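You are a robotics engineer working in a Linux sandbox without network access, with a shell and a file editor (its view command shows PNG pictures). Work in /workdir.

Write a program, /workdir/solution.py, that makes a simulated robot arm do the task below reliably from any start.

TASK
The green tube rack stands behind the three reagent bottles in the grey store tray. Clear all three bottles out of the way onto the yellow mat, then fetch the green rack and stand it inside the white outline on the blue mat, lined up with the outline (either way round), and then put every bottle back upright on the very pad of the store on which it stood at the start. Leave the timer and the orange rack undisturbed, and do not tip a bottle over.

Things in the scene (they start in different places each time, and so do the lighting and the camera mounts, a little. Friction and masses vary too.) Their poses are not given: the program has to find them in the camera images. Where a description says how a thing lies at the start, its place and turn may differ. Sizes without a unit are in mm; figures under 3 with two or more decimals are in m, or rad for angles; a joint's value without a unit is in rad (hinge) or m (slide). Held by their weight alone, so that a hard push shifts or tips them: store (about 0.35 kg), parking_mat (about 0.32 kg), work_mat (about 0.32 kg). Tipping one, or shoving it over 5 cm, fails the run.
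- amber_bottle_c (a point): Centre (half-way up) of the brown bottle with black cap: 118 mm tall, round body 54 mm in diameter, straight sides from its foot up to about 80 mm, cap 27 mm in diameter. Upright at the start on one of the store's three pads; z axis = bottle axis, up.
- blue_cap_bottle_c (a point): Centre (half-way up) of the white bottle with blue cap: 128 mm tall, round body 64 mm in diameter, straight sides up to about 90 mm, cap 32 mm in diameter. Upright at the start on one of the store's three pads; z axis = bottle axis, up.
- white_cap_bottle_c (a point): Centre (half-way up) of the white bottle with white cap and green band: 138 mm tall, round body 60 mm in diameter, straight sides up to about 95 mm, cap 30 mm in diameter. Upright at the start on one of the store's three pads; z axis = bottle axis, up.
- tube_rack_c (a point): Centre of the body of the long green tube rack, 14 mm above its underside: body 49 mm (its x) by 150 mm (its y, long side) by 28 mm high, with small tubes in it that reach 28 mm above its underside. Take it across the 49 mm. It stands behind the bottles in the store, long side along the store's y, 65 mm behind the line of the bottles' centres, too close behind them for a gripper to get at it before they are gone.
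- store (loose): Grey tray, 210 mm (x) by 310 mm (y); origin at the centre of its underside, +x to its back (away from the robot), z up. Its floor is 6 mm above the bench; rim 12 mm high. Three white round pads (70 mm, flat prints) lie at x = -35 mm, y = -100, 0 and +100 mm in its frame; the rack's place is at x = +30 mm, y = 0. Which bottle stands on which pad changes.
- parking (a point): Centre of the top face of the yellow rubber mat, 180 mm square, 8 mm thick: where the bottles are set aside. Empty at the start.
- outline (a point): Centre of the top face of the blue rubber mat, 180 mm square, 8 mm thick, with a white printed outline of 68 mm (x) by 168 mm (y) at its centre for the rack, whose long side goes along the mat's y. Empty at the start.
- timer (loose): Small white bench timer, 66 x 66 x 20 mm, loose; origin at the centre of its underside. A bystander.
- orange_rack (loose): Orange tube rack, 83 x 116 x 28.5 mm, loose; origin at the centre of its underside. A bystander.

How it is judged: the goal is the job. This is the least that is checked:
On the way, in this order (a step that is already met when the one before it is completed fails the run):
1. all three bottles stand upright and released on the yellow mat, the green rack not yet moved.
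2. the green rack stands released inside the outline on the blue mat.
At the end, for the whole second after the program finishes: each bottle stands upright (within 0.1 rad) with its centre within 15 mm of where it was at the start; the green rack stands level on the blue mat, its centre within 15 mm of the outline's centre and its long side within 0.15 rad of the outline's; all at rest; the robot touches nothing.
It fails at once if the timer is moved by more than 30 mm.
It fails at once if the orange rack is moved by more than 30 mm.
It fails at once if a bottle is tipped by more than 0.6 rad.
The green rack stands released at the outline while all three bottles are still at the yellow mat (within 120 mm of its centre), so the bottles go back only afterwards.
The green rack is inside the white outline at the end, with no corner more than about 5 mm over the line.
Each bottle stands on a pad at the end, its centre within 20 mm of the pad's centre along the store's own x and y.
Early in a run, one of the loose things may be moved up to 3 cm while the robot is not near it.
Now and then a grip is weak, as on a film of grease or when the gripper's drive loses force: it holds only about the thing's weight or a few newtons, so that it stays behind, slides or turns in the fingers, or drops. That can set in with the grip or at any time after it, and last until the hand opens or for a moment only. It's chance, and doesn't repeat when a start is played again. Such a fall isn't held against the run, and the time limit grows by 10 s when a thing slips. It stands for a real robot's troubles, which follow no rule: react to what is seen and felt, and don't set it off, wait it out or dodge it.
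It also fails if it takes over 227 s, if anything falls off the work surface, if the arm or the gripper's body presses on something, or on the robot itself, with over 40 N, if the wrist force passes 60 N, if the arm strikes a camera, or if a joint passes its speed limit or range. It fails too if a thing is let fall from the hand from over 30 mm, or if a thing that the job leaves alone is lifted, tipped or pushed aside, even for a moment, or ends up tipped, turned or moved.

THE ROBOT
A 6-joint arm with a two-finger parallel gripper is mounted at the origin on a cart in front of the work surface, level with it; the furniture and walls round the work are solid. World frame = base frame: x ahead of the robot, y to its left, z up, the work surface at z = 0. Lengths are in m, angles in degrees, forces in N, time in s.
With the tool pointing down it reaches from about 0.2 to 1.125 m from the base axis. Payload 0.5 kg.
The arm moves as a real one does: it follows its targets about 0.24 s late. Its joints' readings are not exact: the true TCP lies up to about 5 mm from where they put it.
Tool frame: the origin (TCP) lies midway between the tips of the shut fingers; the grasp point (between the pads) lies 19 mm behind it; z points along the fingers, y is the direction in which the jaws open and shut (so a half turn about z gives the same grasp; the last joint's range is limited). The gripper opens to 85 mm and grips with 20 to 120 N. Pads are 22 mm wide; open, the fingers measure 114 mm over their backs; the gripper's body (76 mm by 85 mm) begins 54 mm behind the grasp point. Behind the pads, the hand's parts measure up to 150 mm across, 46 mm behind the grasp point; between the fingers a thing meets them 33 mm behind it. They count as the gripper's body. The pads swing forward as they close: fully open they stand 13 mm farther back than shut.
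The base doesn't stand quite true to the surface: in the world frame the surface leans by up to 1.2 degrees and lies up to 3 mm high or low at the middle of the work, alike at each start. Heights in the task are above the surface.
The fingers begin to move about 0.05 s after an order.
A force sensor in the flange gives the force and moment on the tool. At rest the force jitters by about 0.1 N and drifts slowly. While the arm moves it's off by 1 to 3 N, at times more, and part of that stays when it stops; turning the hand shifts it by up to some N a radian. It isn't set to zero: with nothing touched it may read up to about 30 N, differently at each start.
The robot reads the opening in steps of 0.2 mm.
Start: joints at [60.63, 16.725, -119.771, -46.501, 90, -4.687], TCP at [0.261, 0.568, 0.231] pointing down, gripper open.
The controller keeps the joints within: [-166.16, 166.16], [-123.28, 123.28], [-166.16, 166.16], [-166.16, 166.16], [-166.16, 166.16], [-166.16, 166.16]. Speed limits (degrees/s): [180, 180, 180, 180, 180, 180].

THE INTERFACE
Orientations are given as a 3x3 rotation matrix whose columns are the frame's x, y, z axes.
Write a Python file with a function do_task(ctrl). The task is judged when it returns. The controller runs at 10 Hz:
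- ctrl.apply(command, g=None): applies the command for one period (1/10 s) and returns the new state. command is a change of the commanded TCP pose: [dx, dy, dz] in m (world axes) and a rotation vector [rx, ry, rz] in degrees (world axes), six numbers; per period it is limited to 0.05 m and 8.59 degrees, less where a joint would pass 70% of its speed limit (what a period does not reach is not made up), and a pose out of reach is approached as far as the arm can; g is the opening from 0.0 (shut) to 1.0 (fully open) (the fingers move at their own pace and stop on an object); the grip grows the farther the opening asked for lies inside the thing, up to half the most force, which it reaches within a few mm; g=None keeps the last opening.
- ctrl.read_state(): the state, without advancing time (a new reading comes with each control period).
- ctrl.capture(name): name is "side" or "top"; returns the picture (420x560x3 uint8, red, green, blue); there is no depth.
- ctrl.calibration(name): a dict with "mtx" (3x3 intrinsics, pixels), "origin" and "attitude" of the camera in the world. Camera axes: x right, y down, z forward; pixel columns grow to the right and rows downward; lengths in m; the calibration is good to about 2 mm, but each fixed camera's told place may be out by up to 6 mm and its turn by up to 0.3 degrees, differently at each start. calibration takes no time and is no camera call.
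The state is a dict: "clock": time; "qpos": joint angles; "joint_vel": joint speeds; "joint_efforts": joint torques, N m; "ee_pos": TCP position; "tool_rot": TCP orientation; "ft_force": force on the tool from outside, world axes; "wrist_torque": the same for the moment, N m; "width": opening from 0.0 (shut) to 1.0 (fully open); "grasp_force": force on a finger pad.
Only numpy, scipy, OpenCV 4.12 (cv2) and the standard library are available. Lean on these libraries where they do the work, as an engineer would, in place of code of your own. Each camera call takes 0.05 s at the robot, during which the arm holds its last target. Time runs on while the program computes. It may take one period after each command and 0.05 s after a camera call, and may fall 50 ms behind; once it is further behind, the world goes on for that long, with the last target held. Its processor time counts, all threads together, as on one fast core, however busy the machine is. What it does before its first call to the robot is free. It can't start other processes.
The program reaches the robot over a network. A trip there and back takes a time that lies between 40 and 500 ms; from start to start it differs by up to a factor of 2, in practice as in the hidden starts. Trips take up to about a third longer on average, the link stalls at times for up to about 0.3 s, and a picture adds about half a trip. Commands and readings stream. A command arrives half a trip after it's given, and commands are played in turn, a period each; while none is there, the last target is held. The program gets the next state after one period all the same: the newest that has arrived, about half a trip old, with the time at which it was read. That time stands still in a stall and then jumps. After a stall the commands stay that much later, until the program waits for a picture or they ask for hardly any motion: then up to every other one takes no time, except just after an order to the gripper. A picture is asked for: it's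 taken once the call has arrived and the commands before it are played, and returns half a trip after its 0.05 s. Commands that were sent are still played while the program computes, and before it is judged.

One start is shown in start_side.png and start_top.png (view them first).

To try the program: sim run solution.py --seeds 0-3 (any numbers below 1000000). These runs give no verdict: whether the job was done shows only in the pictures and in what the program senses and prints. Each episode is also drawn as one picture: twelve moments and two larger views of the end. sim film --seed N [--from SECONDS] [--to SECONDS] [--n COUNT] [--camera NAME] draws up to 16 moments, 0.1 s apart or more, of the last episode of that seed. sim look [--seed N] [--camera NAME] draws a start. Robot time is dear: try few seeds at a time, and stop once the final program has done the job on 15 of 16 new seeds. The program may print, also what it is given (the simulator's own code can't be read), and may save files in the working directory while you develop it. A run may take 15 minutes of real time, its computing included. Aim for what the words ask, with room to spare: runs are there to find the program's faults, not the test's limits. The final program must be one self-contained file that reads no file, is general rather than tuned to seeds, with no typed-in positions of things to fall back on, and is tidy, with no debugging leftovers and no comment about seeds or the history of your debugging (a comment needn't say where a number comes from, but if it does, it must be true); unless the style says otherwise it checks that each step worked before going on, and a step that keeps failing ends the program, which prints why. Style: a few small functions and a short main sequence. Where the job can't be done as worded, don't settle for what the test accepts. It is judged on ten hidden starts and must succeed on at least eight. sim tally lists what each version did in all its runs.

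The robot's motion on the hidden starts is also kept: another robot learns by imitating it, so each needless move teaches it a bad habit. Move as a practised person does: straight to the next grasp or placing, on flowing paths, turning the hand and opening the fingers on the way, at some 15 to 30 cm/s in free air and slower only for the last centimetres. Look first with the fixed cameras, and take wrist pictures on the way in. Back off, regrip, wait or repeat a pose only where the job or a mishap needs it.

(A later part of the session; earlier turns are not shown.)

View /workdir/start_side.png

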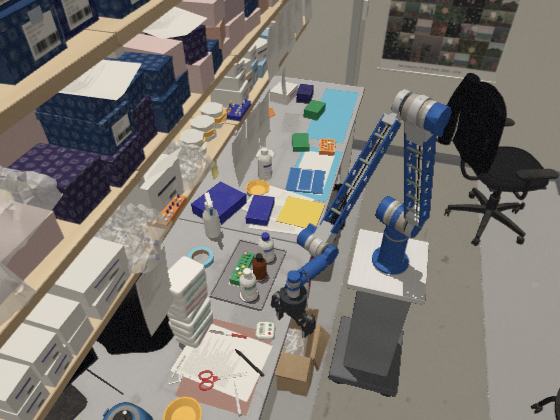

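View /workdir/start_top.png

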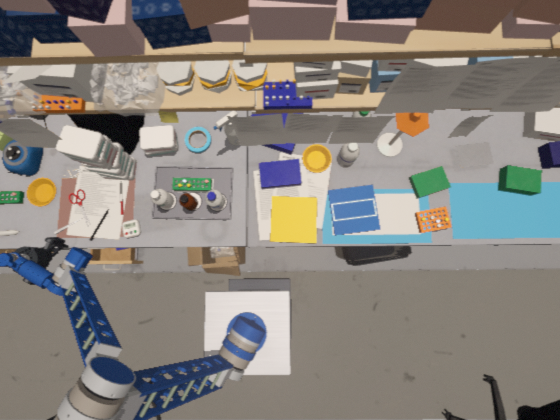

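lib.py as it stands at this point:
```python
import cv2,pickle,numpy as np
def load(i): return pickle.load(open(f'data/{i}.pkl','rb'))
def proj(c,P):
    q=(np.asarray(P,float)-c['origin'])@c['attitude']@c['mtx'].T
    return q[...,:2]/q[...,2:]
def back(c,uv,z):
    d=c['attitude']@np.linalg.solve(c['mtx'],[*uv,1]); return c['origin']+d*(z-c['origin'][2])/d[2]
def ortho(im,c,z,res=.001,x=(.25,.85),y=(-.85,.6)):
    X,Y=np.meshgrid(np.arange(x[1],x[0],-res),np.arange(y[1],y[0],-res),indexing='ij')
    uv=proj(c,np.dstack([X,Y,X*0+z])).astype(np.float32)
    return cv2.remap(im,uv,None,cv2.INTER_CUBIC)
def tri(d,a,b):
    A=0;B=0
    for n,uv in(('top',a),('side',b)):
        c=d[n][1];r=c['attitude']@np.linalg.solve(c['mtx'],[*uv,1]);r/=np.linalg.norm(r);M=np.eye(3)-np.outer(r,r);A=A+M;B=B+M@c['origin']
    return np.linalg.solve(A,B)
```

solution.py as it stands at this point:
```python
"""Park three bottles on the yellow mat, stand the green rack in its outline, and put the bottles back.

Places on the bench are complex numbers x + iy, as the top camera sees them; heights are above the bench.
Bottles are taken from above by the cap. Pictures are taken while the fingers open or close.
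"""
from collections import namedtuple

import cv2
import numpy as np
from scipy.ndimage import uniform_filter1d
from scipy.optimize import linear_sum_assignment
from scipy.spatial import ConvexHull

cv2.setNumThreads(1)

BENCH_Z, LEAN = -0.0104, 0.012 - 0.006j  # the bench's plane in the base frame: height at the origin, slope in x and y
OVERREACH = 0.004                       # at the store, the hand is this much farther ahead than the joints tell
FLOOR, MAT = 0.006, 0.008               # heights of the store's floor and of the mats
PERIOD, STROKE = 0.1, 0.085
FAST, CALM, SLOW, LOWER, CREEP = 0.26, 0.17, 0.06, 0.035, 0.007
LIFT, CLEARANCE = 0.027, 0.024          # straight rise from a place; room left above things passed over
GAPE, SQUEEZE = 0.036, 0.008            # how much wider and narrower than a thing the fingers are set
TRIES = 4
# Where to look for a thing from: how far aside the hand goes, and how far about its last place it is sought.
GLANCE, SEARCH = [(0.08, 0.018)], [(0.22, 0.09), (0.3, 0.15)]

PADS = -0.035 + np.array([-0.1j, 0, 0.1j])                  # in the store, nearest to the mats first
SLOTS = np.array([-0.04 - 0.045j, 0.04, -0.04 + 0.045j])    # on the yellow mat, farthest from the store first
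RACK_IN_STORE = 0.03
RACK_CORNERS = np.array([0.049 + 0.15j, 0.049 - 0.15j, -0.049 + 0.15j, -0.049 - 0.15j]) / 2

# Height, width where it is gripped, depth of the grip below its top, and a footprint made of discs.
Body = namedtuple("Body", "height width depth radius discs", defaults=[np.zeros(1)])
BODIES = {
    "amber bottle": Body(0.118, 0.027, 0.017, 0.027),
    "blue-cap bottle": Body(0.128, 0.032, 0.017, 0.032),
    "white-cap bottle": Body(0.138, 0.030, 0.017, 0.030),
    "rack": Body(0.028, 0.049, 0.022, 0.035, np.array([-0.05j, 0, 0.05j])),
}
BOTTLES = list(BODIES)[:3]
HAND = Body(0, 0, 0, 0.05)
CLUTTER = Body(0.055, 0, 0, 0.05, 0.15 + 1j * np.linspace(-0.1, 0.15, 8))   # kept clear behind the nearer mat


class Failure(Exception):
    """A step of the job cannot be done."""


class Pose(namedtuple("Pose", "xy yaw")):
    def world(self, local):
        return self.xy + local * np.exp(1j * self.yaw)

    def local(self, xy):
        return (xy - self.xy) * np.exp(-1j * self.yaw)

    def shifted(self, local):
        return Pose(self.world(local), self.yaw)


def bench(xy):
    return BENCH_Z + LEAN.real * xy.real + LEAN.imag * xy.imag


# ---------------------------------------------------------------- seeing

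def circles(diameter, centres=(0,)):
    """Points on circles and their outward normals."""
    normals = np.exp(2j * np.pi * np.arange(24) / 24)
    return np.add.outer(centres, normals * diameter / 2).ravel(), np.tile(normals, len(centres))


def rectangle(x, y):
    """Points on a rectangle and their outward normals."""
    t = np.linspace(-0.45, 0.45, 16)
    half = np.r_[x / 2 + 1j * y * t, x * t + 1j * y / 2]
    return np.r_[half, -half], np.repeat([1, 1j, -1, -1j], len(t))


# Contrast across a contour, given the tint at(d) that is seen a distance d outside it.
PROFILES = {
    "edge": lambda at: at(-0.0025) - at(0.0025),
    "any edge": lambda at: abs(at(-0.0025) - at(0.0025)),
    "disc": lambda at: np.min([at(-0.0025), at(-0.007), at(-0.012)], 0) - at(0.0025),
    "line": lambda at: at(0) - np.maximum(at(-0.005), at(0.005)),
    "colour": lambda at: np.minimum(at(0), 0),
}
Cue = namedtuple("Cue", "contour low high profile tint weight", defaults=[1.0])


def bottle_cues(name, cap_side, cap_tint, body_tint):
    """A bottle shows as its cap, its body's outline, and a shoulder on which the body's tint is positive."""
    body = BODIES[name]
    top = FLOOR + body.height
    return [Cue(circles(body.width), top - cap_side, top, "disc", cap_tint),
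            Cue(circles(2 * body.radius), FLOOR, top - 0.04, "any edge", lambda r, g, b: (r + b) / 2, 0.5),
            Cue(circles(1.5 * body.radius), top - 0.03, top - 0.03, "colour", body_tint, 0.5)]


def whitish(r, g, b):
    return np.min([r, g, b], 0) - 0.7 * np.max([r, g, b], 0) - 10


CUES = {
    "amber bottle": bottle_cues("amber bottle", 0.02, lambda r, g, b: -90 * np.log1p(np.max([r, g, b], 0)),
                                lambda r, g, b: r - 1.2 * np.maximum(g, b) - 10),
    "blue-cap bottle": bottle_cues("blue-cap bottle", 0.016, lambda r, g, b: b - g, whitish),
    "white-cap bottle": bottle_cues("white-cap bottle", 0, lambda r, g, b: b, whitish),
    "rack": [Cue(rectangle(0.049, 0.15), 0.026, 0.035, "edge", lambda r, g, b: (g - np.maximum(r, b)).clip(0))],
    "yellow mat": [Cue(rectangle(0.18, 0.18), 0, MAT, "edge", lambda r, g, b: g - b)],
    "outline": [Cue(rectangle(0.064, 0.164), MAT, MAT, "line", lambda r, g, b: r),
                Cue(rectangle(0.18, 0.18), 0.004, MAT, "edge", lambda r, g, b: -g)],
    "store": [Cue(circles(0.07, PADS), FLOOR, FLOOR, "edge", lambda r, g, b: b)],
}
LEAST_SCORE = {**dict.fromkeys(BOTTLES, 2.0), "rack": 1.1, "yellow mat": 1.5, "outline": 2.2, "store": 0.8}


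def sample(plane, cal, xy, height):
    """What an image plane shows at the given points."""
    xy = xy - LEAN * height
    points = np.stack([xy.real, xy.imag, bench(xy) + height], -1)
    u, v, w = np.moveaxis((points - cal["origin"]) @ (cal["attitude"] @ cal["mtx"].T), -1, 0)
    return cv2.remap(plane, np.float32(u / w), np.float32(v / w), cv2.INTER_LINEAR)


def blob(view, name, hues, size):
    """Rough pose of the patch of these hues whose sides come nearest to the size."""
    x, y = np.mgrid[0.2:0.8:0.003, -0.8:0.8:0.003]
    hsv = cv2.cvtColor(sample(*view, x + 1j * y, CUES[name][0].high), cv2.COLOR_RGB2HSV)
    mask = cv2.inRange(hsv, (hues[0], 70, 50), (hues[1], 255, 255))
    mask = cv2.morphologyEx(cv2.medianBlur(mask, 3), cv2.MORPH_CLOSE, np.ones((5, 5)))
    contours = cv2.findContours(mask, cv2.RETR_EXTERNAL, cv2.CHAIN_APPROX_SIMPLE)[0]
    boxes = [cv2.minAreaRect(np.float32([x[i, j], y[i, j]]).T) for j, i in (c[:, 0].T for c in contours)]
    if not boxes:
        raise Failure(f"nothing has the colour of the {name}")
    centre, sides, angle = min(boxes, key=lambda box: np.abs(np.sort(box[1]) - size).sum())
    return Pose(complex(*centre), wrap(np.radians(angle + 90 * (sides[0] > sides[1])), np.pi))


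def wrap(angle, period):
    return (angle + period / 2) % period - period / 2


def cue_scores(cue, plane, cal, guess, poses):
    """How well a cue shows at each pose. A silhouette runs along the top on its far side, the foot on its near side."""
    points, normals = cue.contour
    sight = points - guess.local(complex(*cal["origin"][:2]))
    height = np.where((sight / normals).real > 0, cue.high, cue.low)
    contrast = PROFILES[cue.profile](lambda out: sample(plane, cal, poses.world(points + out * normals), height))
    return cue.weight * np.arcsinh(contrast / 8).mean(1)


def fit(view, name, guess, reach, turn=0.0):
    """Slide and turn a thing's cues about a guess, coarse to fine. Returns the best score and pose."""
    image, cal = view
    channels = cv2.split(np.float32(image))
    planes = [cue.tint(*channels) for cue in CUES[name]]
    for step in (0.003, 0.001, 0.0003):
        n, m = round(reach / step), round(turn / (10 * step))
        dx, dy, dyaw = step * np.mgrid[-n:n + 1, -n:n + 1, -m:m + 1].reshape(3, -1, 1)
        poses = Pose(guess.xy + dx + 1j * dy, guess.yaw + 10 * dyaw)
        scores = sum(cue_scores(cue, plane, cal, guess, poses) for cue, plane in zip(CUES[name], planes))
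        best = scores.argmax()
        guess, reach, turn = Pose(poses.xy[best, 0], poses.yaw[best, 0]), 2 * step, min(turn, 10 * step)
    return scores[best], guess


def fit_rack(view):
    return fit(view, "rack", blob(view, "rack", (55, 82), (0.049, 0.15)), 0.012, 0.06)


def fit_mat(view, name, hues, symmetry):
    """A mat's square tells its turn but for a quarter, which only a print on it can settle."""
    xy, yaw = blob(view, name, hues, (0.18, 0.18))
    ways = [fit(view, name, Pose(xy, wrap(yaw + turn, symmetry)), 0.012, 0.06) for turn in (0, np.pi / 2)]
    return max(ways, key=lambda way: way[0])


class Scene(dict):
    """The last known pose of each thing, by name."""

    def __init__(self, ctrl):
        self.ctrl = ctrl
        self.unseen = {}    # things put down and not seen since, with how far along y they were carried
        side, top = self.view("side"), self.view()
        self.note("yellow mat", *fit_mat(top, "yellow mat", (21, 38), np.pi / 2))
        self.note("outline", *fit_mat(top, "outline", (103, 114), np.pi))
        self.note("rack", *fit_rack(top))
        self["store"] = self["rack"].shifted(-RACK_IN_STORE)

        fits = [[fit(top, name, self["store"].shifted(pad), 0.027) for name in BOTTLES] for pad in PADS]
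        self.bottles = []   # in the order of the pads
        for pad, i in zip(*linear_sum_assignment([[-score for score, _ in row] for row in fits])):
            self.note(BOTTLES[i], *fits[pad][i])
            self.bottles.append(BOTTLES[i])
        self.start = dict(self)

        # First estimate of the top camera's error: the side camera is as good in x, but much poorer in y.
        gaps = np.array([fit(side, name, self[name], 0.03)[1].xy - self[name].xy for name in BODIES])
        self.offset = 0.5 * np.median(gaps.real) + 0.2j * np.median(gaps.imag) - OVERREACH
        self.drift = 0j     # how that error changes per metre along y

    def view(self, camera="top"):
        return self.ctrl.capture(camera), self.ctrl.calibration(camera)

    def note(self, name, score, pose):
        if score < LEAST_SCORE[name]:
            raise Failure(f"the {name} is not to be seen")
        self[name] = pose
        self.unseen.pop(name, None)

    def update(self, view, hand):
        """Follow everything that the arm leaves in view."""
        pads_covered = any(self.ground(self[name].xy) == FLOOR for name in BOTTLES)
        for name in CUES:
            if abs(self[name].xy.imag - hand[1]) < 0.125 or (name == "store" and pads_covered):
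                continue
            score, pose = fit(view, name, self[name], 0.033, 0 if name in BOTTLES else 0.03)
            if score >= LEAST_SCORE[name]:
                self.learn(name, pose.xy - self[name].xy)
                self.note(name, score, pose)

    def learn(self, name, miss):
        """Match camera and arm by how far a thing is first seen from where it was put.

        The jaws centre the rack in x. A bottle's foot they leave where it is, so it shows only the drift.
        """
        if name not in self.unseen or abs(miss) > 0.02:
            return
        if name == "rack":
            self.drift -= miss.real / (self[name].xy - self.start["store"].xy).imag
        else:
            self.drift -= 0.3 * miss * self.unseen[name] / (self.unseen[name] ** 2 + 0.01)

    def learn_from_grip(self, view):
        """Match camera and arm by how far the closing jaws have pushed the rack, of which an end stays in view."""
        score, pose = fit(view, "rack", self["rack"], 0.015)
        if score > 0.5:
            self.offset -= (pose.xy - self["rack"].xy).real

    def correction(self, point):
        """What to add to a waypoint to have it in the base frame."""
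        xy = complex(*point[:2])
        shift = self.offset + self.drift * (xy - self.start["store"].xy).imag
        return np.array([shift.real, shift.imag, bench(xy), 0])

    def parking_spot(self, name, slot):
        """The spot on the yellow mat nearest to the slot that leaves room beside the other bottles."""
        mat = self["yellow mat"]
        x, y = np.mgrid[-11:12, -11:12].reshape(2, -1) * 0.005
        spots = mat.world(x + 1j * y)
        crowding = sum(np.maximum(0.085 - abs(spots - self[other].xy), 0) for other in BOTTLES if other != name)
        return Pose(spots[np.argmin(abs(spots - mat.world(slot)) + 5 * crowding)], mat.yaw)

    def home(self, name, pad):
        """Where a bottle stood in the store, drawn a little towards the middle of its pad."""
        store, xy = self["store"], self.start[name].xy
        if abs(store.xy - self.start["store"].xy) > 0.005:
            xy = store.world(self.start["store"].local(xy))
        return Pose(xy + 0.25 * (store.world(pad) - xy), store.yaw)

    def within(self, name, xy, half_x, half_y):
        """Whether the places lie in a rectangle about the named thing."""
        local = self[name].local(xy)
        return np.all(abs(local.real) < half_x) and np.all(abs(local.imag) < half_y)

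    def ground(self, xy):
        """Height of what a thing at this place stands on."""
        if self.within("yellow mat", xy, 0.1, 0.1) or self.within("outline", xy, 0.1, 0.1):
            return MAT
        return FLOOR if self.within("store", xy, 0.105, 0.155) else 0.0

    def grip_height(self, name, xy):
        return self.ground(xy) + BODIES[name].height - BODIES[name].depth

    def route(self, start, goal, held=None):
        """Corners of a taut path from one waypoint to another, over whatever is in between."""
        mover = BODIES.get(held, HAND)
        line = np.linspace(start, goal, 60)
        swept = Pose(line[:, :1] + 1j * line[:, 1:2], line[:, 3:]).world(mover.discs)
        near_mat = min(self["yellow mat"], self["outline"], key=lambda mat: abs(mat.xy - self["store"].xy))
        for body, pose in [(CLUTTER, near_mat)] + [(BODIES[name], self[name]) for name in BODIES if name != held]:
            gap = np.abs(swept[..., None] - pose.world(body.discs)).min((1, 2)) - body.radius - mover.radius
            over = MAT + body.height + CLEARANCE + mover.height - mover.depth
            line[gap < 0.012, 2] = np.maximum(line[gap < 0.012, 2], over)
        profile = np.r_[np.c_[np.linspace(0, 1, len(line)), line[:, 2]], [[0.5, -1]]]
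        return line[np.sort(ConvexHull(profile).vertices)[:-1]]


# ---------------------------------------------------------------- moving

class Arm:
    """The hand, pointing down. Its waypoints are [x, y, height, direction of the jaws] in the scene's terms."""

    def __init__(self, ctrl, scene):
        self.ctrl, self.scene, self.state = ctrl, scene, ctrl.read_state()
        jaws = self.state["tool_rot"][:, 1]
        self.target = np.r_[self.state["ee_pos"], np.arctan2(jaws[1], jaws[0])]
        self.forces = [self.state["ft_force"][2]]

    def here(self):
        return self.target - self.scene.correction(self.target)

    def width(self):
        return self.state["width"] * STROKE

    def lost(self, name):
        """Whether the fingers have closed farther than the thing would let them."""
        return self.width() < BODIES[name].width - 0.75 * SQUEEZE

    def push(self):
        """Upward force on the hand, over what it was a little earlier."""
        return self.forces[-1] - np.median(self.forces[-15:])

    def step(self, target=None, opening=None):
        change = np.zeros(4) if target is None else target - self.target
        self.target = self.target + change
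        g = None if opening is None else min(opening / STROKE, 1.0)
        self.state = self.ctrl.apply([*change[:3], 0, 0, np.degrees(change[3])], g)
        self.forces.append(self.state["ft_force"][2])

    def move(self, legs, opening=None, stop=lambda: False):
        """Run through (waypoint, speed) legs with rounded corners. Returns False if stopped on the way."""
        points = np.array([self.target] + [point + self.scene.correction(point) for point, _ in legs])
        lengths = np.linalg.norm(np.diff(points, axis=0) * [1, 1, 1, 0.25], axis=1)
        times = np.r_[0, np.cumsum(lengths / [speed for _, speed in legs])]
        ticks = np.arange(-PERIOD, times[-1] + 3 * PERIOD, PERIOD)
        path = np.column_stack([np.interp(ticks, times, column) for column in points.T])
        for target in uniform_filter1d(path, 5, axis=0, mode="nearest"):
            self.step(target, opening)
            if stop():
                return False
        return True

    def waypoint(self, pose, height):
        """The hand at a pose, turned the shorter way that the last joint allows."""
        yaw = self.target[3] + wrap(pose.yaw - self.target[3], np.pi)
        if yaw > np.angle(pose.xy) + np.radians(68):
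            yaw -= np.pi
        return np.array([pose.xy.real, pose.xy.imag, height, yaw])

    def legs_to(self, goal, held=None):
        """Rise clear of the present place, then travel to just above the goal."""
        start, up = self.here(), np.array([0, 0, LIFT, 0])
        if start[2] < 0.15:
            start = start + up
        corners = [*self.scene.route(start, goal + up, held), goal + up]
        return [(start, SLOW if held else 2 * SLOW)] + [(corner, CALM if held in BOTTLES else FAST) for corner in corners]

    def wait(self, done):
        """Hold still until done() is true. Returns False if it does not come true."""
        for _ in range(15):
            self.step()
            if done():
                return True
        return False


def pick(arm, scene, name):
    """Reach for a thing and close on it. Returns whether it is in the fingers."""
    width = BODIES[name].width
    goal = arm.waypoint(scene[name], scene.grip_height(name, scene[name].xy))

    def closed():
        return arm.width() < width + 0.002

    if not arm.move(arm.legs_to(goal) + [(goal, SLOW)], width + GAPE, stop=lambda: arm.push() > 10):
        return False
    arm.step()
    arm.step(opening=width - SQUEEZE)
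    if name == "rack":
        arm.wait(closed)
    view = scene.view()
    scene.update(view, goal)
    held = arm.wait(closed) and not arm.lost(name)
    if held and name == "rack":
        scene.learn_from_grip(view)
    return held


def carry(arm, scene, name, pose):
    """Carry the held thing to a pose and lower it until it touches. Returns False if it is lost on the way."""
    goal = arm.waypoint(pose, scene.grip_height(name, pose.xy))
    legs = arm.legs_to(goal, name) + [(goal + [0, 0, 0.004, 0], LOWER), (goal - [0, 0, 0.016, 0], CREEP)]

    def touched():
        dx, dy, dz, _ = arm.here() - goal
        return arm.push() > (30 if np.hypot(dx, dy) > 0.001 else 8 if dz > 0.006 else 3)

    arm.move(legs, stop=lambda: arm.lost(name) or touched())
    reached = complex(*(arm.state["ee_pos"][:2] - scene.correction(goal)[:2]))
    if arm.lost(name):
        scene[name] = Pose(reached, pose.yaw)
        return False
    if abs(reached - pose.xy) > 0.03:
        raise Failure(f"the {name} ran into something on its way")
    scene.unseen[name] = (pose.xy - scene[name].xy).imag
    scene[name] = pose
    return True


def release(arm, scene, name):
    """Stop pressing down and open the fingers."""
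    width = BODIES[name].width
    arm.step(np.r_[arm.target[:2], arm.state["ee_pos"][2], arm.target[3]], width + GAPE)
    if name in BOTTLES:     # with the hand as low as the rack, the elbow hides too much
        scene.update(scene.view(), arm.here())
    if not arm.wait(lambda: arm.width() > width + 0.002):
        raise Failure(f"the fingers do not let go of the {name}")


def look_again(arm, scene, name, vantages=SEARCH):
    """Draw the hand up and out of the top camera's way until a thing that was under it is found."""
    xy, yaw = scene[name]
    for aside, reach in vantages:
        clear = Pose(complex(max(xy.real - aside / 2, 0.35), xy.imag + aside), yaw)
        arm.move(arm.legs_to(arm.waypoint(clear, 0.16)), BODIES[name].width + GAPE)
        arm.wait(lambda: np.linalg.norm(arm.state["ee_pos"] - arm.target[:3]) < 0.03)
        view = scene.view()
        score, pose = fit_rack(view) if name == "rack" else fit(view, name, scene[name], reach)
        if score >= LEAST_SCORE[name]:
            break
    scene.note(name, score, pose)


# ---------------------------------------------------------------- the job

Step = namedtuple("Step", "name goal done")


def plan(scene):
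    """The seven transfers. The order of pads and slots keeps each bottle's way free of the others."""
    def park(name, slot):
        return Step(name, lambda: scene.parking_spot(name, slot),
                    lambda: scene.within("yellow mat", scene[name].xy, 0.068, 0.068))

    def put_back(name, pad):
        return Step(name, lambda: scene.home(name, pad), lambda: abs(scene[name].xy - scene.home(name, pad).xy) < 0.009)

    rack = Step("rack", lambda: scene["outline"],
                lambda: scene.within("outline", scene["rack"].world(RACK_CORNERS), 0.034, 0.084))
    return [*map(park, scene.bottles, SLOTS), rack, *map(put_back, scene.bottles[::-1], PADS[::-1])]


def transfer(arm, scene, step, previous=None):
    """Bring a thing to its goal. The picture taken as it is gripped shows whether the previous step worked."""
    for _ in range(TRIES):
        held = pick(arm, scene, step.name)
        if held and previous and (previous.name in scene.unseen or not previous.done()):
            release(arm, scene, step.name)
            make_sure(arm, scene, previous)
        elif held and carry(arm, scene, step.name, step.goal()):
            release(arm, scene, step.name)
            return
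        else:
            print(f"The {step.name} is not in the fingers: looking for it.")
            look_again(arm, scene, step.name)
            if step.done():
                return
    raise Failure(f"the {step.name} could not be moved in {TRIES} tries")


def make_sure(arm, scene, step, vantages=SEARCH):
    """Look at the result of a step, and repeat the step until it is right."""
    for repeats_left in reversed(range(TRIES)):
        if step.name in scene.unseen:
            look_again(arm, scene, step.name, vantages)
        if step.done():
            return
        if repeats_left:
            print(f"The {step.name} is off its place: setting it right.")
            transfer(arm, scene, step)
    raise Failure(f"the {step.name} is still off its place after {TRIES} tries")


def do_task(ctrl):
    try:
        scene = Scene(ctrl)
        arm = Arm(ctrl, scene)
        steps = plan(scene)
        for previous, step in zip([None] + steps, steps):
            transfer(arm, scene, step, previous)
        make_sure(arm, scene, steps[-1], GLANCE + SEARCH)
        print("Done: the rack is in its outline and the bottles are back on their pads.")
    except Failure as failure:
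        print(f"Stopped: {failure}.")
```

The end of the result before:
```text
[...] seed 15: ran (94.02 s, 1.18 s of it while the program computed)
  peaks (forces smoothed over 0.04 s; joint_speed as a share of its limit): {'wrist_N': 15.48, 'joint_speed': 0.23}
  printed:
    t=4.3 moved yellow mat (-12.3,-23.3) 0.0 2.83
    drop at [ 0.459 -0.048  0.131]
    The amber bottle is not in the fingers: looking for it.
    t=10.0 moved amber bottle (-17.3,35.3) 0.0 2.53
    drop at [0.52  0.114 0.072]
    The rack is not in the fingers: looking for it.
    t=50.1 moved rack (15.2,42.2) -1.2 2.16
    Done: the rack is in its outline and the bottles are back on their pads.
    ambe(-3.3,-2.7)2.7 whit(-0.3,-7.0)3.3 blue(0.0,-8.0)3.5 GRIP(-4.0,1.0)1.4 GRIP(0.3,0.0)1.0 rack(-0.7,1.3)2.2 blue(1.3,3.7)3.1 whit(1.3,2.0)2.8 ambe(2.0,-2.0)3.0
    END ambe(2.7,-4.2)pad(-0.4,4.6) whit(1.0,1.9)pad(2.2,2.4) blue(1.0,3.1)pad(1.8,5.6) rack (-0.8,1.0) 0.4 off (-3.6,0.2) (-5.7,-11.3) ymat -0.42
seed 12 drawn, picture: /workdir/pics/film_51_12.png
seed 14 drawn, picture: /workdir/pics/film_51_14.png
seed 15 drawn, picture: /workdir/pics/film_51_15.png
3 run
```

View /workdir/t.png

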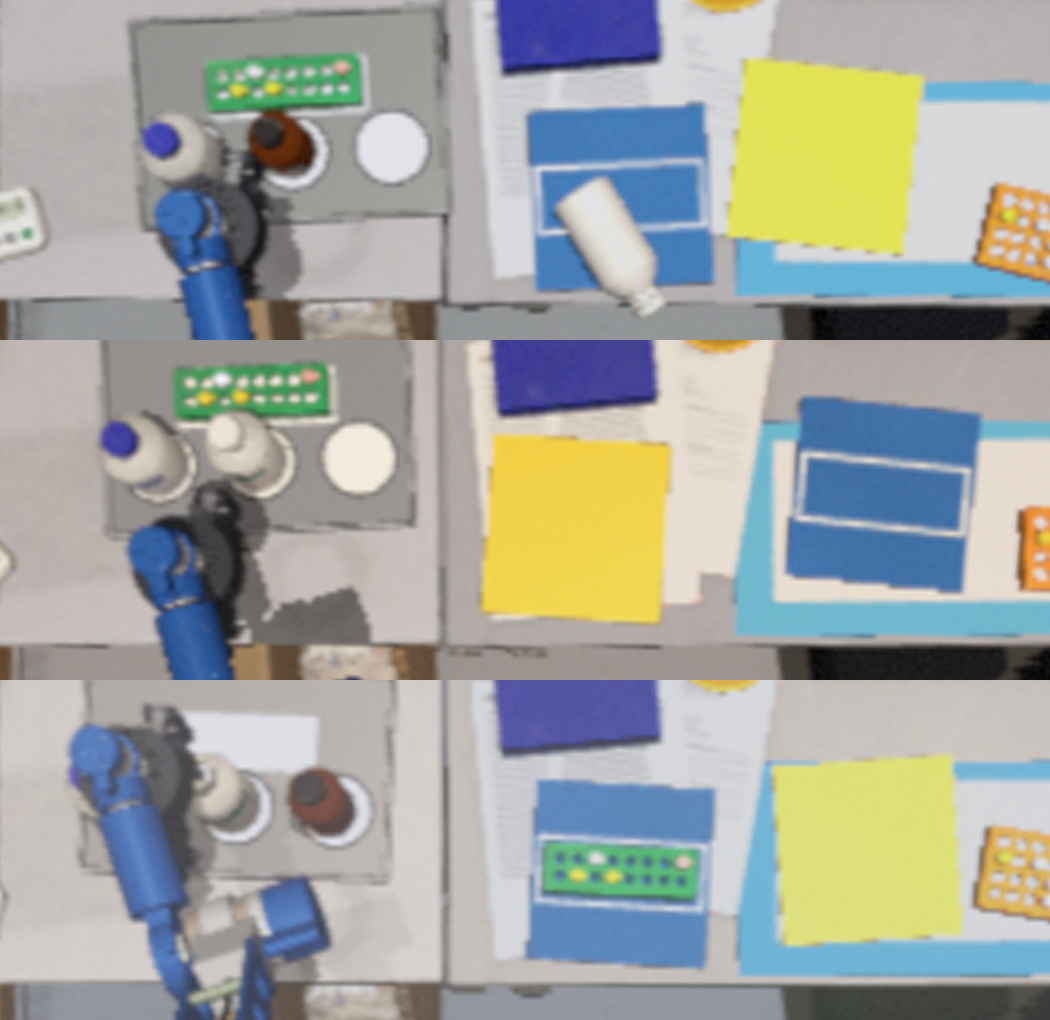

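```bash
cd /workdir; python3 -c "
from lib import *
L,I=load('e12');print(L[(L[:,12]>25)&(L[:,12]<40),:7])"; sim film --seed 12 --from 5.8 --to 6.9 --n 12 --camera side; python3 -c "
import cv2,glob,os,numpy as np
f=max(glob.glob('pics/part*'),key=os.path.getmtime);a=cv2.imread(f);print(a.shape)
cv2.imwrite('t.png',np.vstack([np.hstack([cv2.resize(a[r*225+70:r*225+150,c*300+115:c*300+195],None,fx=5,fy=5,interpolation=cv2.INTER_CUBIC) for c in range(4)]) for r in range(3)]))"
```

View /workdir/t.png

```text
[[ 6.10000000e+00 -1.95534813e+00 -1.68186135e+01  1.47263428e-01
   4.59512815e+02 -7.03262938e+01  1.52578402e+02]]
picture: /workdir/pics/part_1_12.png
(675, 1200, 3)
```

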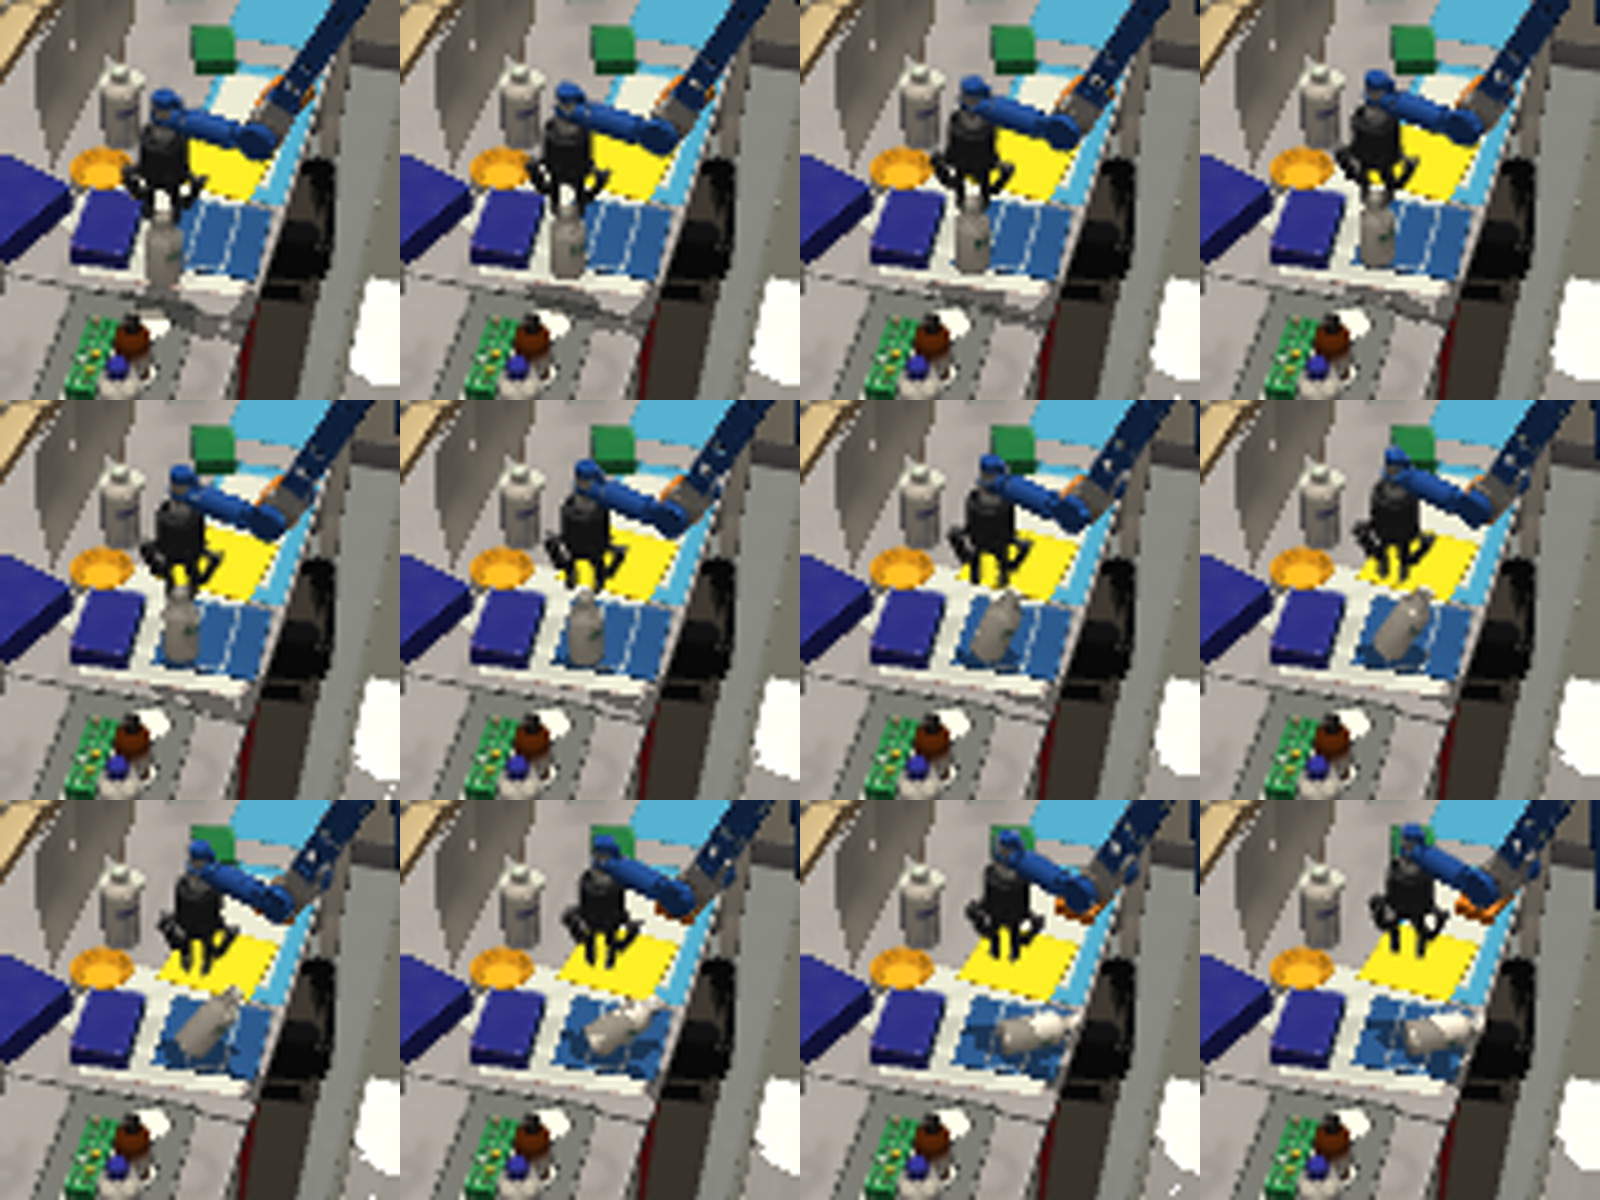

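```bash
cd /workdir; sed -i 's/"outline": 2.2/"outline": 2.5/' solution.py; cat solution.py; awk 'length>120' solution.py
```

```text
"""Park three bottles on the yellow mat, stand the green rack in its outline, and put the bottles back.

Places on the bench are complex numbers x + iy, as the top camera sees them; heights are above the bench.
Bottles are taken from above by the cap. Pictures are taken while the fingers open or close.
"""
from collections import namedtuple

import cv2
import numpy as np
from scipy.ndimage import uniform_filter1d
from scipy.optimize import linear_sum_assignment
from scipy.spatial import ConvexHull

cv2.setNumThreads(1)

BENCH_Z, LEAN = -0.0104, 0.012 - 0.006j  # the bench's plane in the base frame: height at the origin, slope in x and y
OVERREACH = 0.004                       # at the store, the hand is this much farther ahead than the joints tell
FLOOR, MAT = 0.006, 0.008               # heights of the store's floor and of the mats
PERIOD, STROKE = 0.1, 0.085
FAST, CALM, SLOW, LOWER, CREEP = 0.26, 0.17, 0.06, 0.035, 0.007
LIFT, CLEARANCE = 0.027, 0.024          # straight rise from a place; room left above things passed over
GAPE, SQUEEZE = 0.036, 0.008            # how much wider and narrower than a thing the fingers are set
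TRIES = 4
# Where to look for a thing from: how far aside the hand goes, and how far about its last place it is sought.
GLANCE, SEARCH = [(0.08, 0.018)], [(0.22, 0.09), (0.3, 0.15)]

PADS = -0.035 + np.array([-0.1j, 0, 0.1j])                  # in the store, nearest to the mats first
SLOTS = np.array([-0.04 - 0.045j, 0.04, -0.04 + 0.045j])    # on the yellow mat, farthest from the store first
RACK_IN_STORE = 0.03
RACK_CORNERS = np.array([0.049 + 0.15j, 0.049 - 0.15j, -0.049 + 0.15j, -0.049 - 0.15j]) / 2

# Height, width where it is gripped, depth of the grip below its top, and a footprint made of discs.
Body = namedtuple("Body", "height width depth radius discs", defaults=[np.zeros(1)])
BODIES = {
    "amber bottle": Body(0.118, 0.027, 0.017, 0.027),
    "blue-cap bottle": Body(0.128, 0.032, 0.017, 0.032),
    "white-cap bottle": Body(0.138, 0.030, 0.017, 0.030),
    "rack": Body(0.028, 0.049, 0.022, 0.035, np.array([-0.05j, 0, 0.05j])),
}
BOTTLES = list(BODIES)[:3]
HAND = Body(0, 0, 0, 0.05)
CLUTTER = Body(0.055, 0, 0, 0.05, 0.15 + 1j * np.linspace(-0.1, 0.15, 8))   # kept clear behind the nearer mat


class Failure(Exception):
    """A step of the job cannot be done."""


class Pose(namedtuple("Pose", "xy yaw")):
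    def world(self, local):
        return self.xy + local * np.exp(1j * self.yaw)

    def local(self, xy):
        return (xy - self.xy) * np.exp(-1j * self.yaw)

    def shifted(self, local):
        return Pose(self.world(local), self.yaw)


def bench(xy):
    return BENCH_Z + LEAN.real * xy.real + LEAN.imag * xy.imag


# ---------------------------------------------------------------- seeing

def circles(diameter, centres=(0,)):
    """Points on circles and their outward normals."""
    normals = np.exp(2j * np.pi * np.arange(24) / 24)
    return np.add.outer(centres, normals * diameter / 2).ravel(), np.tile(normals, len(centres))


def rectangle(x, y):
    """Points on a rectangle and their outward normals."""
    t = np.linspace(-0.45, 0.45, 16)
    half = np.r_[x / 2 + 1j * y * t, x * t + 1j * y / 2]
    return np.r_[half, -half], np.repeat([1, 1j, -1, -1j], len(t))


# Contrast across a contour, given the tint at(d) that is seen a distance d outside it.
PROFILES = {
    "edge": lambda at: at(-0.0025) - at(0.0025),
    "any edge": lambda at: abs(at(-0.0025) - at(0.0025)),
    "disc": lambda at: np.min([at(-0.0025), at(-0.007), at(-0.012)], 0) - at(0.0025),
    "line": lambda at: at(0) - np.maximum(at(-0.005), at(0.005)),
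    "colour": lambda at: np.minimum(at(0), 0),
}
Cue = namedtuple("Cue", "contour low high profile tint weight", defaults=[1.0])


def bottle_cues(name, cap_side, cap_tint, body_tint):
    """A bottle shows as its cap, its body's outline, and a shoulder on which the body's tint is positive."""
    body = BODIES[name]
    top = FLOOR + body.height
    return [Cue(circles(body.width), top - cap_side, top, "disc", cap_tint),
            Cue(circles(2 * body.radius), FLOOR, top - 0.04, "any edge", lambda r, g, b: (r + b) / 2, 0.5),
            Cue(circles(1.5 * body.radius), top - 0.03, top - 0.03, "colour", body_tint, 0.5)]


def whitish(r, g, b):
    return np.min([r, g, b], 0) - 0.7 * np.max([r, g, b], 0) - 10


CUES = {
    "amber bottle": bottle_cues("amber bottle", 0.02, lambda r, g, b: -90 * np.log1p(np.max([r, g, b], 0)),
                                lambda r, g, b: r - 1.2 * np.maximum(g, b) - 10),
    "blue-cap bottle": bottle_cues("blue-cap bottle", 0.016, lambda r, g, b: b - g, whitish),
    "white-cap bottle": bottle_cues("white-cap bottle", 0, lambda r, g, b: b, whitish),
    "rack": [Cue(rectangle(0.049, 0.15), 0.026, 0.035, "edge", lambda r, g, b: (g - np.maximum(r, b)).clip(0))],
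    "yellow mat": [Cue(rectangle(0.18, 0.18), 0, MAT, "edge", lambda r, g, b: g - b)],
    "outline": [Cue(rectangle(0.064, 0.164), MAT, MAT, "line", lambda r, g, b: r),
                Cue(rectangle(0.18, 0.18), 0.004, MAT, "edge", lambda r, g, b: -g)],
    "store": [Cue(circles(0.07, PADS), FLOOR, FLOOR, "edge", lambda r, g, b: b)],
}
LEAST_SCORE = {**dict.fromkeys(BOTTLES, 2.0), "rack": 1.1, "yellow mat": 1.5, "outline": 2.5, "store": 0.8}


def sample(plane, cal, xy, height):
    """What an image plane shows at the given points."""
    xy = xy - LEAN * height
    points = np.stack([xy.real, xy.imag, bench(xy) + height], -1)
    u, v, w = np.moveaxis((points - cal["origin"]) @ (cal["attitude"] @ cal["mtx"].T), -1, 0)
    return cv2.remap(plane, np.float32(u / w), np.float32(v / w), cv2.INTER_LINEAR)


def blob(view, name, hues, size):
    """Rough pose of the patch of these hues whose sides come nearest to the size."""
    x, y = np.mgrid[0.2:0.8:0.003, -0.8:0.8:0.003]
    hsv = cv2.cvtColor(sample(*view, x + 1j * y, CUES[name][0].high), cv2.COLOR_RGB2HSV)
    mask = cv2.inRange(hsv, (hues[0], 70, 50), (hues[1], 255, 255))
    mask = cv2.morphologyEx(cv2.medianBlur(mask, 3), cv2.MORPH_CLOSE, np.ones((5, 5)))
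    contours = cv2.findContours(mask, cv2.RETR_EXTERNAL, cv2.CHAIN_APPROX_SIMPLE)[0]
    boxes = [cv2.minAreaRect(np.float32([x[i, j], y[i, j]]).T) for j, i in (c[:, 0].T for c in contours)]
    if not boxes:
        raise Failure(f"nothing has the colour of the {name}")
    centre, sides, angle = min(boxes, key=lambda box: np.abs(np.sort(box[1]) - size).sum())
    return Pose(complex(*centre), wrap(np.radians(angle + 90 * (sides[0] > sides[1])), np.pi))


def wrap(angle, period):
    return (angle + period / 2) % period - period / 2


def cue_scores(cue, plane, cal, guess, poses):
    """How well a cue shows at each pose. A silhouette runs along the top on its far side, the foot on its near side."""
    points, normals = cue.contour
    sight = points - guess.local(complex(*cal["origin"][:2]))
    height = np.where((sight / normals).real > 0, cue.high, cue.low)
    contrast = PROFILES[cue.profile](lambda out: sample(plane, cal, poses.world(points + out * normals), height))
    return cue.weight * np.arcsinh(contrast / 8).mean(1)


def fit(view, name, guess, reach, turn=0.0):
    """Slide and turn a thing's cues about a guess, coarse to fine. Returns the best score and pose."""
    image, cal = view
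    channels = cv2.split(np.float32(image))
    planes = [cue.tint(*channels) for cue in CUES[name]]
    for step in (0.003, 0.001, 0.0003):
        n, m = round(reach / step), round(turn / (10 * step))
        dx, dy, dyaw = step * np.mgrid[-n:n + 1, -n:n + 1, -m:m + 1].reshape(3, -1, 1)
        poses = Pose(guess.xy + dx + 1j * dy, guess.yaw + 10 * dyaw)
        scores = sum(cue_scores(cue, plane, cal, guess, poses) for cue, plane in zip(CUES[name], planes))
        best = scores.argmax()
        guess, reach, turn = Pose(poses.xy[best, 0], poses.yaw[best, 0]), 2 * step, min(turn, 10 * step)
    return scores[best], guess


def fit_rack(view):
    return fit(view, "rack", blob(view, "rack", (55, 82), (0.049, 0.15)), 0.012, 0.06)


def fit_mat(view, name, hues, symmetry):
    """A mat's square tells its turn but for a quarter, which only a print on it can settle."""
    xy, yaw = blob(view, name, hues, (0.18, 0.18))
    ways = [fit(view, name, Pose(xy, wrap(yaw + turn, symmetry)), 0.012, 0.06) for turn in (0, np.pi / 2)]
    return max(ways, key=lambda way: way[0])


class Scene(dict):
    """The last known pose of each thing, by name."""

    def __init__(self, ctrl):
        self.ctrl = ctrl
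        self.unseen = {}    # things put down and not seen since, with how far along y they were carried
        side, top = self.view("side"), self.view()
        self.note("yellow mat", *fit_mat(top, "yellow mat", (21, 38), np.pi / 2))
        self.note("outline", *fit_mat(top, "outline", (103, 114), np.pi))
        self.note("rack", *fit_rack(top))
        self["store"] = self["rack"].shifted(-RACK_IN_STORE)

        fits = [[fit(top, name, self["store"].shifted(pad), 0.027) for name in BOTTLES] for pad in PADS]
        self.bottles = []   # in the order of the pads
        for pad, i in zip(*linear_sum_assignment([[-score for score, _ in row] for row in fits])):
            self.note(BOTTLES[i], *fits[pad][i])
            self.bottles.append(BOTTLES[i])
        self.start = dict(self)

        # First estimate of the top camera's error: the side camera is as good in x, but much poorer in y.
        gaps = np.array([fit(side, name, self[name], 0.03)[1].xy - self[name].xy for name in BODIES])
        self.offset = 0.5 * np.median(gaps.real) + 0.2j * np.median(gaps.imag) - OVERREACH
        self.drift = 0j     # how that error changes per metre along y

    def view(self, camera="top"):
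        return self.ctrl.capture(camera), self.ctrl.calibration(camera)

    def note(self, name, score, pose):
        if score < LEAST_SCORE[name]:
            raise Failure(f"the {name} is not to be seen")
        self[name] = pose
        self.unseen.pop(name, None)

    def update(self, view, hand):
        """Follow everything that the arm leaves in view."""
        pads_covered = any(self.ground(self[name].xy) == FLOOR for name in BOTTLES)
        for name in CUES:
            if abs(self[name].xy.imag - hand[1]) < 0.125 or (name == "store" and pads_covered):
                continue
            score, pose = fit(view, name, self[name], 0.033, 0 if name in BOTTLES else 0.03)
            if score >= LEAST_SCORE[name]:
                self.learn(name, pose.xy - self[name].xy)
                self.note(name, score, pose)

    def learn(self, name, miss):
        """Match camera and arm by how far a thing is first seen from where it was put.

        The jaws centre the rack in x. A bottle's foot they leave where it is, so it shows only the drift.
        """
        if name not in self.unseen or abs(miss) > 0.02:
            return
        if name == "rack":
            self.drift -= miss.real / (self[name].xy - self.start["store"].xy).imag
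        else:
            self.drift -= 0.3 * miss * self.unseen[name] / (self.unseen[name] ** 2 + 0.01)

    def learn_from_grip(self, view):
        """Match camera and arm by how far the closing jaws have pushed the rack, of which an end stays in view."""
        score, pose = fit(view, "rack", self["rack"], 0.015)
        if score > 0.5:
            self.offset -= (pose.xy - self["rack"].xy).real

    def correction(self, point):
        """What to add to a waypoint to have it in the base frame."""
        xy = complex(*point[:2])
        shift = self.offset + self.drift * (xy - self.start["store"].xy).imag
        return np.array([shift.real, shift.imag, bench(xy), 0])

    def parking_spot(self, name, slot):
        """The spot on the yellow mat nearest to the slot that leaves room beside the other bottles."""
        mat = self["yellow mat"]
        x, y = np.mgrid[-11:12, -11:12].reshape(2, -1) * 0.005
        spots = mat.world(x + 1j * y)
        crowding = sum(np.maximum(0.085 - abs(spots - self[other].xy), 0) for other in BOTTLES if other != name)
        return Pose(spots[np.argmin(abs(spots - mat.world(slot)) + 5 * crowding)], mat.yaw)

    def home(self, name, pad):
        """Where a bottle stood in the store, drawn a little towards the middle of its pad."""
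        store, xy = self["store"], self.start[name].xy
        if abs(store.xy - self.start["store"].xy) > 0.005:
            xy = store.world(self.start["store"].local(xy))
        return Pose(xy + 0.25 * (store.world(pad) - xy), store.yaw)

    def within(self, name, xy, half_x, half_y):
        """Whether the places lie in a rectangle about the named thing."""
        local = self[name].local(xy)
        return np.all(abs(local.real) < half_x) and np.all(abs(local.imag) < half_y)

    def ground(self, xy):
        """Height of what a thing at this place stands on."""
        if self.within("yellow mat", xy, 0.1, 0.1) or self.within("outline", xy, 0.1, 0.1):
            return MAT
        return FLOOR if self.within("store", xy, 0.105, 0.155) else 0.0

    def grip_height(self, name, xy):
        return self.ground(xy) + BODIES[name].height - BODIES[name].depth

    def route(self, start, goal, held=None):
        """Corners of a taut path from one waypoint to another, over whatever is in between."""
        mover = BODIES.get(held, HAND)
        line = np.linspace(start, goal, 60)
        swept = Pose(line[:, :1] + 1j * line[:, 1:2], line[:, 3:]).world(mover.discs)
        near_mat = min(self["yellow mat"], self["outline"], key=lambda mat: abs(mat.xy - self["store"].xy))
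        for body, pose in [(CLUTTER, near_mat)] + [(BODIES[name], self[name]) for name in BODIES if name != held]:
            gap = np.abs(swept[..., None] - pose.world(body.discs)).min((1, 2)) - body.radius - mover.radius
            over = MAT + body.height + CLEARANCE + mover.height - mover.depth
            line[gap < 0.012, 2] = np.maximum(line[gap < 0.012, 2], over)
        profile = np.r_[np.c_[np.linspace(0, 1, len(line)), line[:, 2]], [[0.5, -1]]]
        return line[np.sort(ConvexHull(profile).vertices)[:-1]]


# ---------------------------------------------------------------- moving

class Arm:
    """The hand, pointing down. Its waypoints are [x, y, height, direction of the jaws] in the scene's terms."""

    def __init__(self, ctrl, scene):
        self.ctrl, self.scene, self.state = ctrl, scene, ctrl.read_state()
        jaws = self.state["tool_rot"][:, 1]
        self.target = np.r_[self.state["ee_pos"], np.arctan2(jaws[1], jaws[0])]
        self.forces = [self.state["ft_force"][2]]

    def here(self):
        return self.target - self.scene.correction(self.target)

    def width(self):
        return self.state["width"] * STROKE

    def lost(self, name):
        """Whether the fingers have closed farther than the thing would let them."""
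        return self.width() < BODIES[name].width - 0.75 * SQUEEZE

    def push(self):
        """Upward force on the hand, over what it was a little earlier."""
        return self.forces[-1] - np.median(self.forces[-15:])

    def step(self, target=None, opening=None):
        change = np.zeros(4) if target is None else target - self.target
        self.target = self.target + change
        g = None if opening is None else min(opening / STROKE, 1.0)
        self.state = self.ctrl.apply([*change[:3], 0, 0, np.degrees(change[3])], g)
        self.forces.append(self.state["ft_force"][2])

    def move(self, legs, opening=None, stop=lambda: False):
        """Run through (waypoint, speed) legs with rounded corners. Returns False if stopped on the way."""
        points = np.array([self.target] + [point + self.scene.correction(point) for point, _ in legs])
        lengths = np.linalg.norm(np.diff(points, axis=0) * [1, 1, 1, 0.25], axis=1)
        times = np.r_[0, np.cumsum(lengths / [speed for _, speed in legs])]
        ticks = np.arange(-PERIOD, times[-1] + 3 * PERIOD, PERIOD)
        path = np.column_stack([np.interp(ticks, times, column) for column in points.T])
        for target in uniform_filter1d(path, 5, axis=0, mode="nearest"):
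            self.step(target, opening)
            if stop():
                return False
        return True

    def waypoint(self, pose, height):
        """The hand at a pose, turned the shorter way that the last joint allows."""
        yaw = self.target[3] + wrap(pose.yaw - self.target[3], np.pi)
        if yaw > np.angle(pose.xy) + np.radians(68):
            yaw -= np.pi
        return np.array([pose.xy.real, pose.xy.imag, height, yaw])

    def legs_to(self, goal, held=None):
        """Rise clear of the present place, then travel to just above the goal."""
        start, up = self.here(), np.array([0, 0, LIFT, 0])
        if start[2] < 0.15:
            start = start + up
        corners = [*self.scene.route(start, goal + up, held), goal + up]
        return [(start, SLOW if held else 2 * SLOW)] + [(corner, CALM if held in BOTTLES else FAST) for corner in corners]

    def wait(self, done):
        """Hold still until done() is true. Returns False if it does not come true."""
        for _ in range(15):
            self.step()
            if done():
                return True
        return False


def pick(arm, scene, name):
    """Reach for a thing and close on it. Returns whether it is in the fingers."""
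    width = BODIES[name].width
    goal = arm.waypoint(scene[name], scene.grip_height(name, scene[name].xy))

    def closed():
        return arm.width() < width + 0.002

    if not arm.move(arm.legs_to(goal) + [(goal, SLOW)], width + GAPE, stop=lambda: arm.push() > 10):
        return False
    arm.step()
    arm.step(opening=width - SQUEEZE)
    if name == "rack":
        arm.wait(closed)
    view = scene.view()
    scene.update(view, goal)
    held = arm.wait(closed) and not arm.lost(name)
    if held and name == "rack":
        scene.learn_from_grip(view)
    return held


def carry(arm, scene, name, pose):
    """Carry the held thing to a pose and lower it until it touches. Returns False if it is lost on the way."""
    goal = arm.waypoint(pose, scene.grip_height(name, pose.xy))
    legs = arm.legs_to(goal, name) + [(goal + [0, 0, 0.004, 0], LOWER), (goal - [0, 0, 0.016, 0], CREEP)]

    def touched():
        dx, dy, dz, _ = arm.here() - goal
        return arm.push() > (30 if np.hypot(dx, dy) > 0.001 else 8 if dz > 0.006 else 3)

    arm.move(legs, stop=lambda: arm.lost(name) or touched())
    reached = complex(*(arm.state["ee_pos"][:2] - scene.correction(goal)[:2]))
    if arm.lost(name):
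        scene[name] = Pose(reached, pose.yaw)
        return False
    if abs(reached - pose.xy) > 0.03:
        raise Failure(f"the {name} ran into something on its way")
    scene.unseen[name] = (pose.xy - scene[name].xy).imag
    scene[name] = pose
    return True


def release(arm, scene, name):
    """Stop pressing down and open the fingers."""
    width = BODIES[name].width
    arm.step(np.r_[arm.target[:2], arm.state["ee_pos"][2], arm.target[3]], width + GAPE)
    if name in BOTTLES:     # with the hand as low as the rack, the elbow hides too much
        scene.update(scene.view(), arm.here())
    if not arm.wait(lambda: arm.width() > width + 0.002):
        raise Failure(f"the fingers do not let go of the {name}")


def look_again(arm, scene, name, vantages=SEARCH):
    """Draw the hand up and out of the top camera's way until a thing that was under it is found."""
    xy, yaw = scene[name]
    for aside, reach in vantages:
        clear = Pose(complex(max(xy.real - aside / 2, 0.35), xy.imag + aside), yaw)
        arm.move(arm.legs_to(arm.waypoint(clear, 0.16)), BODIES[name].width + GAPE)
        arm.wait(lambda: np.linalg.norm(arm.state["ee_pos"] - arm.target[:3]) < 0.03)
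        view = scene.view()
        score, pose = fit_rack(view) if name == "rack" else fit(view, name, scene[name], reach)
        if score >= LEAST_SCORE[name]:
            break
    scene.note(name, score, pose)


# ---------------------------------------------------------------- the job

Step = namedtuple("Step", "name goal done")


def plan(scene):
    """The seven transfers. The order of pads and slots keeps each bottle's way free of the others."""
    def park(name, slot):
        return Step(name, lambda: scene.parking_spot(name, slot),
                    lambda: scene.within("yellow mat", scene[name].xy, 0.068, 0.068))

    def put_back(name, pad):
        return Step(name, lambda: scene.home(name, pad), lambda: abs(scene[name].xy - scene.home(name, pad).xy) < 0.009)

    rack = Step("rack", lambda: scene["outline"],
                lambda: scene.within("outline", scene["rack"].world(RACK_CORNERS), 0.034, 0.084))
    return [*map(park, scene.bottles, SLOTS), rack, *map(put_back, scene.bottles[::-1], PADS[::-1])]


def transfer(arm, scene, step, previous=None):
    """Bring a thing to its goal. The picture taken as it is gripped shows whether the previous step worked."""
    for _ in range(TRIES):
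        held = pick(arm, scene, step.name)
        if held and previous and (previous.name in scene.unseen or not previous.done()):
            release(arm, scene, step.name)
            make_sure(arm, scene, previous)
        elif held and carry(arm, scene, step.name, step.goal()):
            release(arm, scene, step.name)
            return
        else:
            print(f"The {step.name} is not in the fingers: looking for it.")
            look_again(arm, scene, step.name)
            if step.done():
                return
    raise Failure(f"the {step.name} could not be moved in {TRIES} tries")


def make_sure(arm, scene, step, vantages=SEARCH):
    """Look at the result of a step, and repeat the step until it is right."""
    for repeats_left in reversed(range(TRIES)):
        if step.name in scene.unseen:
            look_again(arm, scene, step.name, vantages)
        if step.done():
            return
        if repeats_left:
            print(f"The {step.name} is off its place: setting it right.")
            transfer(arm, scene, step)
    raise Failure(f"the {step.name} is still off its place after {TRIES} tries")


def do_task(ctrl):
    try:
        scene = Scene(ctrl)
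        arm = Arm(ctrl, scene)
        steps = plan(scene)
        for previous, step in zip([None] + steps, steps):
            transfer(arm, scene, step, previous)
        make_sure(arm, scene, steps[-1], GLANCE + SEARCH)
        print("Done: the rack is in its outline and the bottles are back on their pads.")
    except Failure as failure:
        print(f"Stopped: {failure}.")
        return [(start, SLOW if held else 2 * SLOW)] + [(corner, CALM if held in BOTTLES else FAST) for corner in corners]
```

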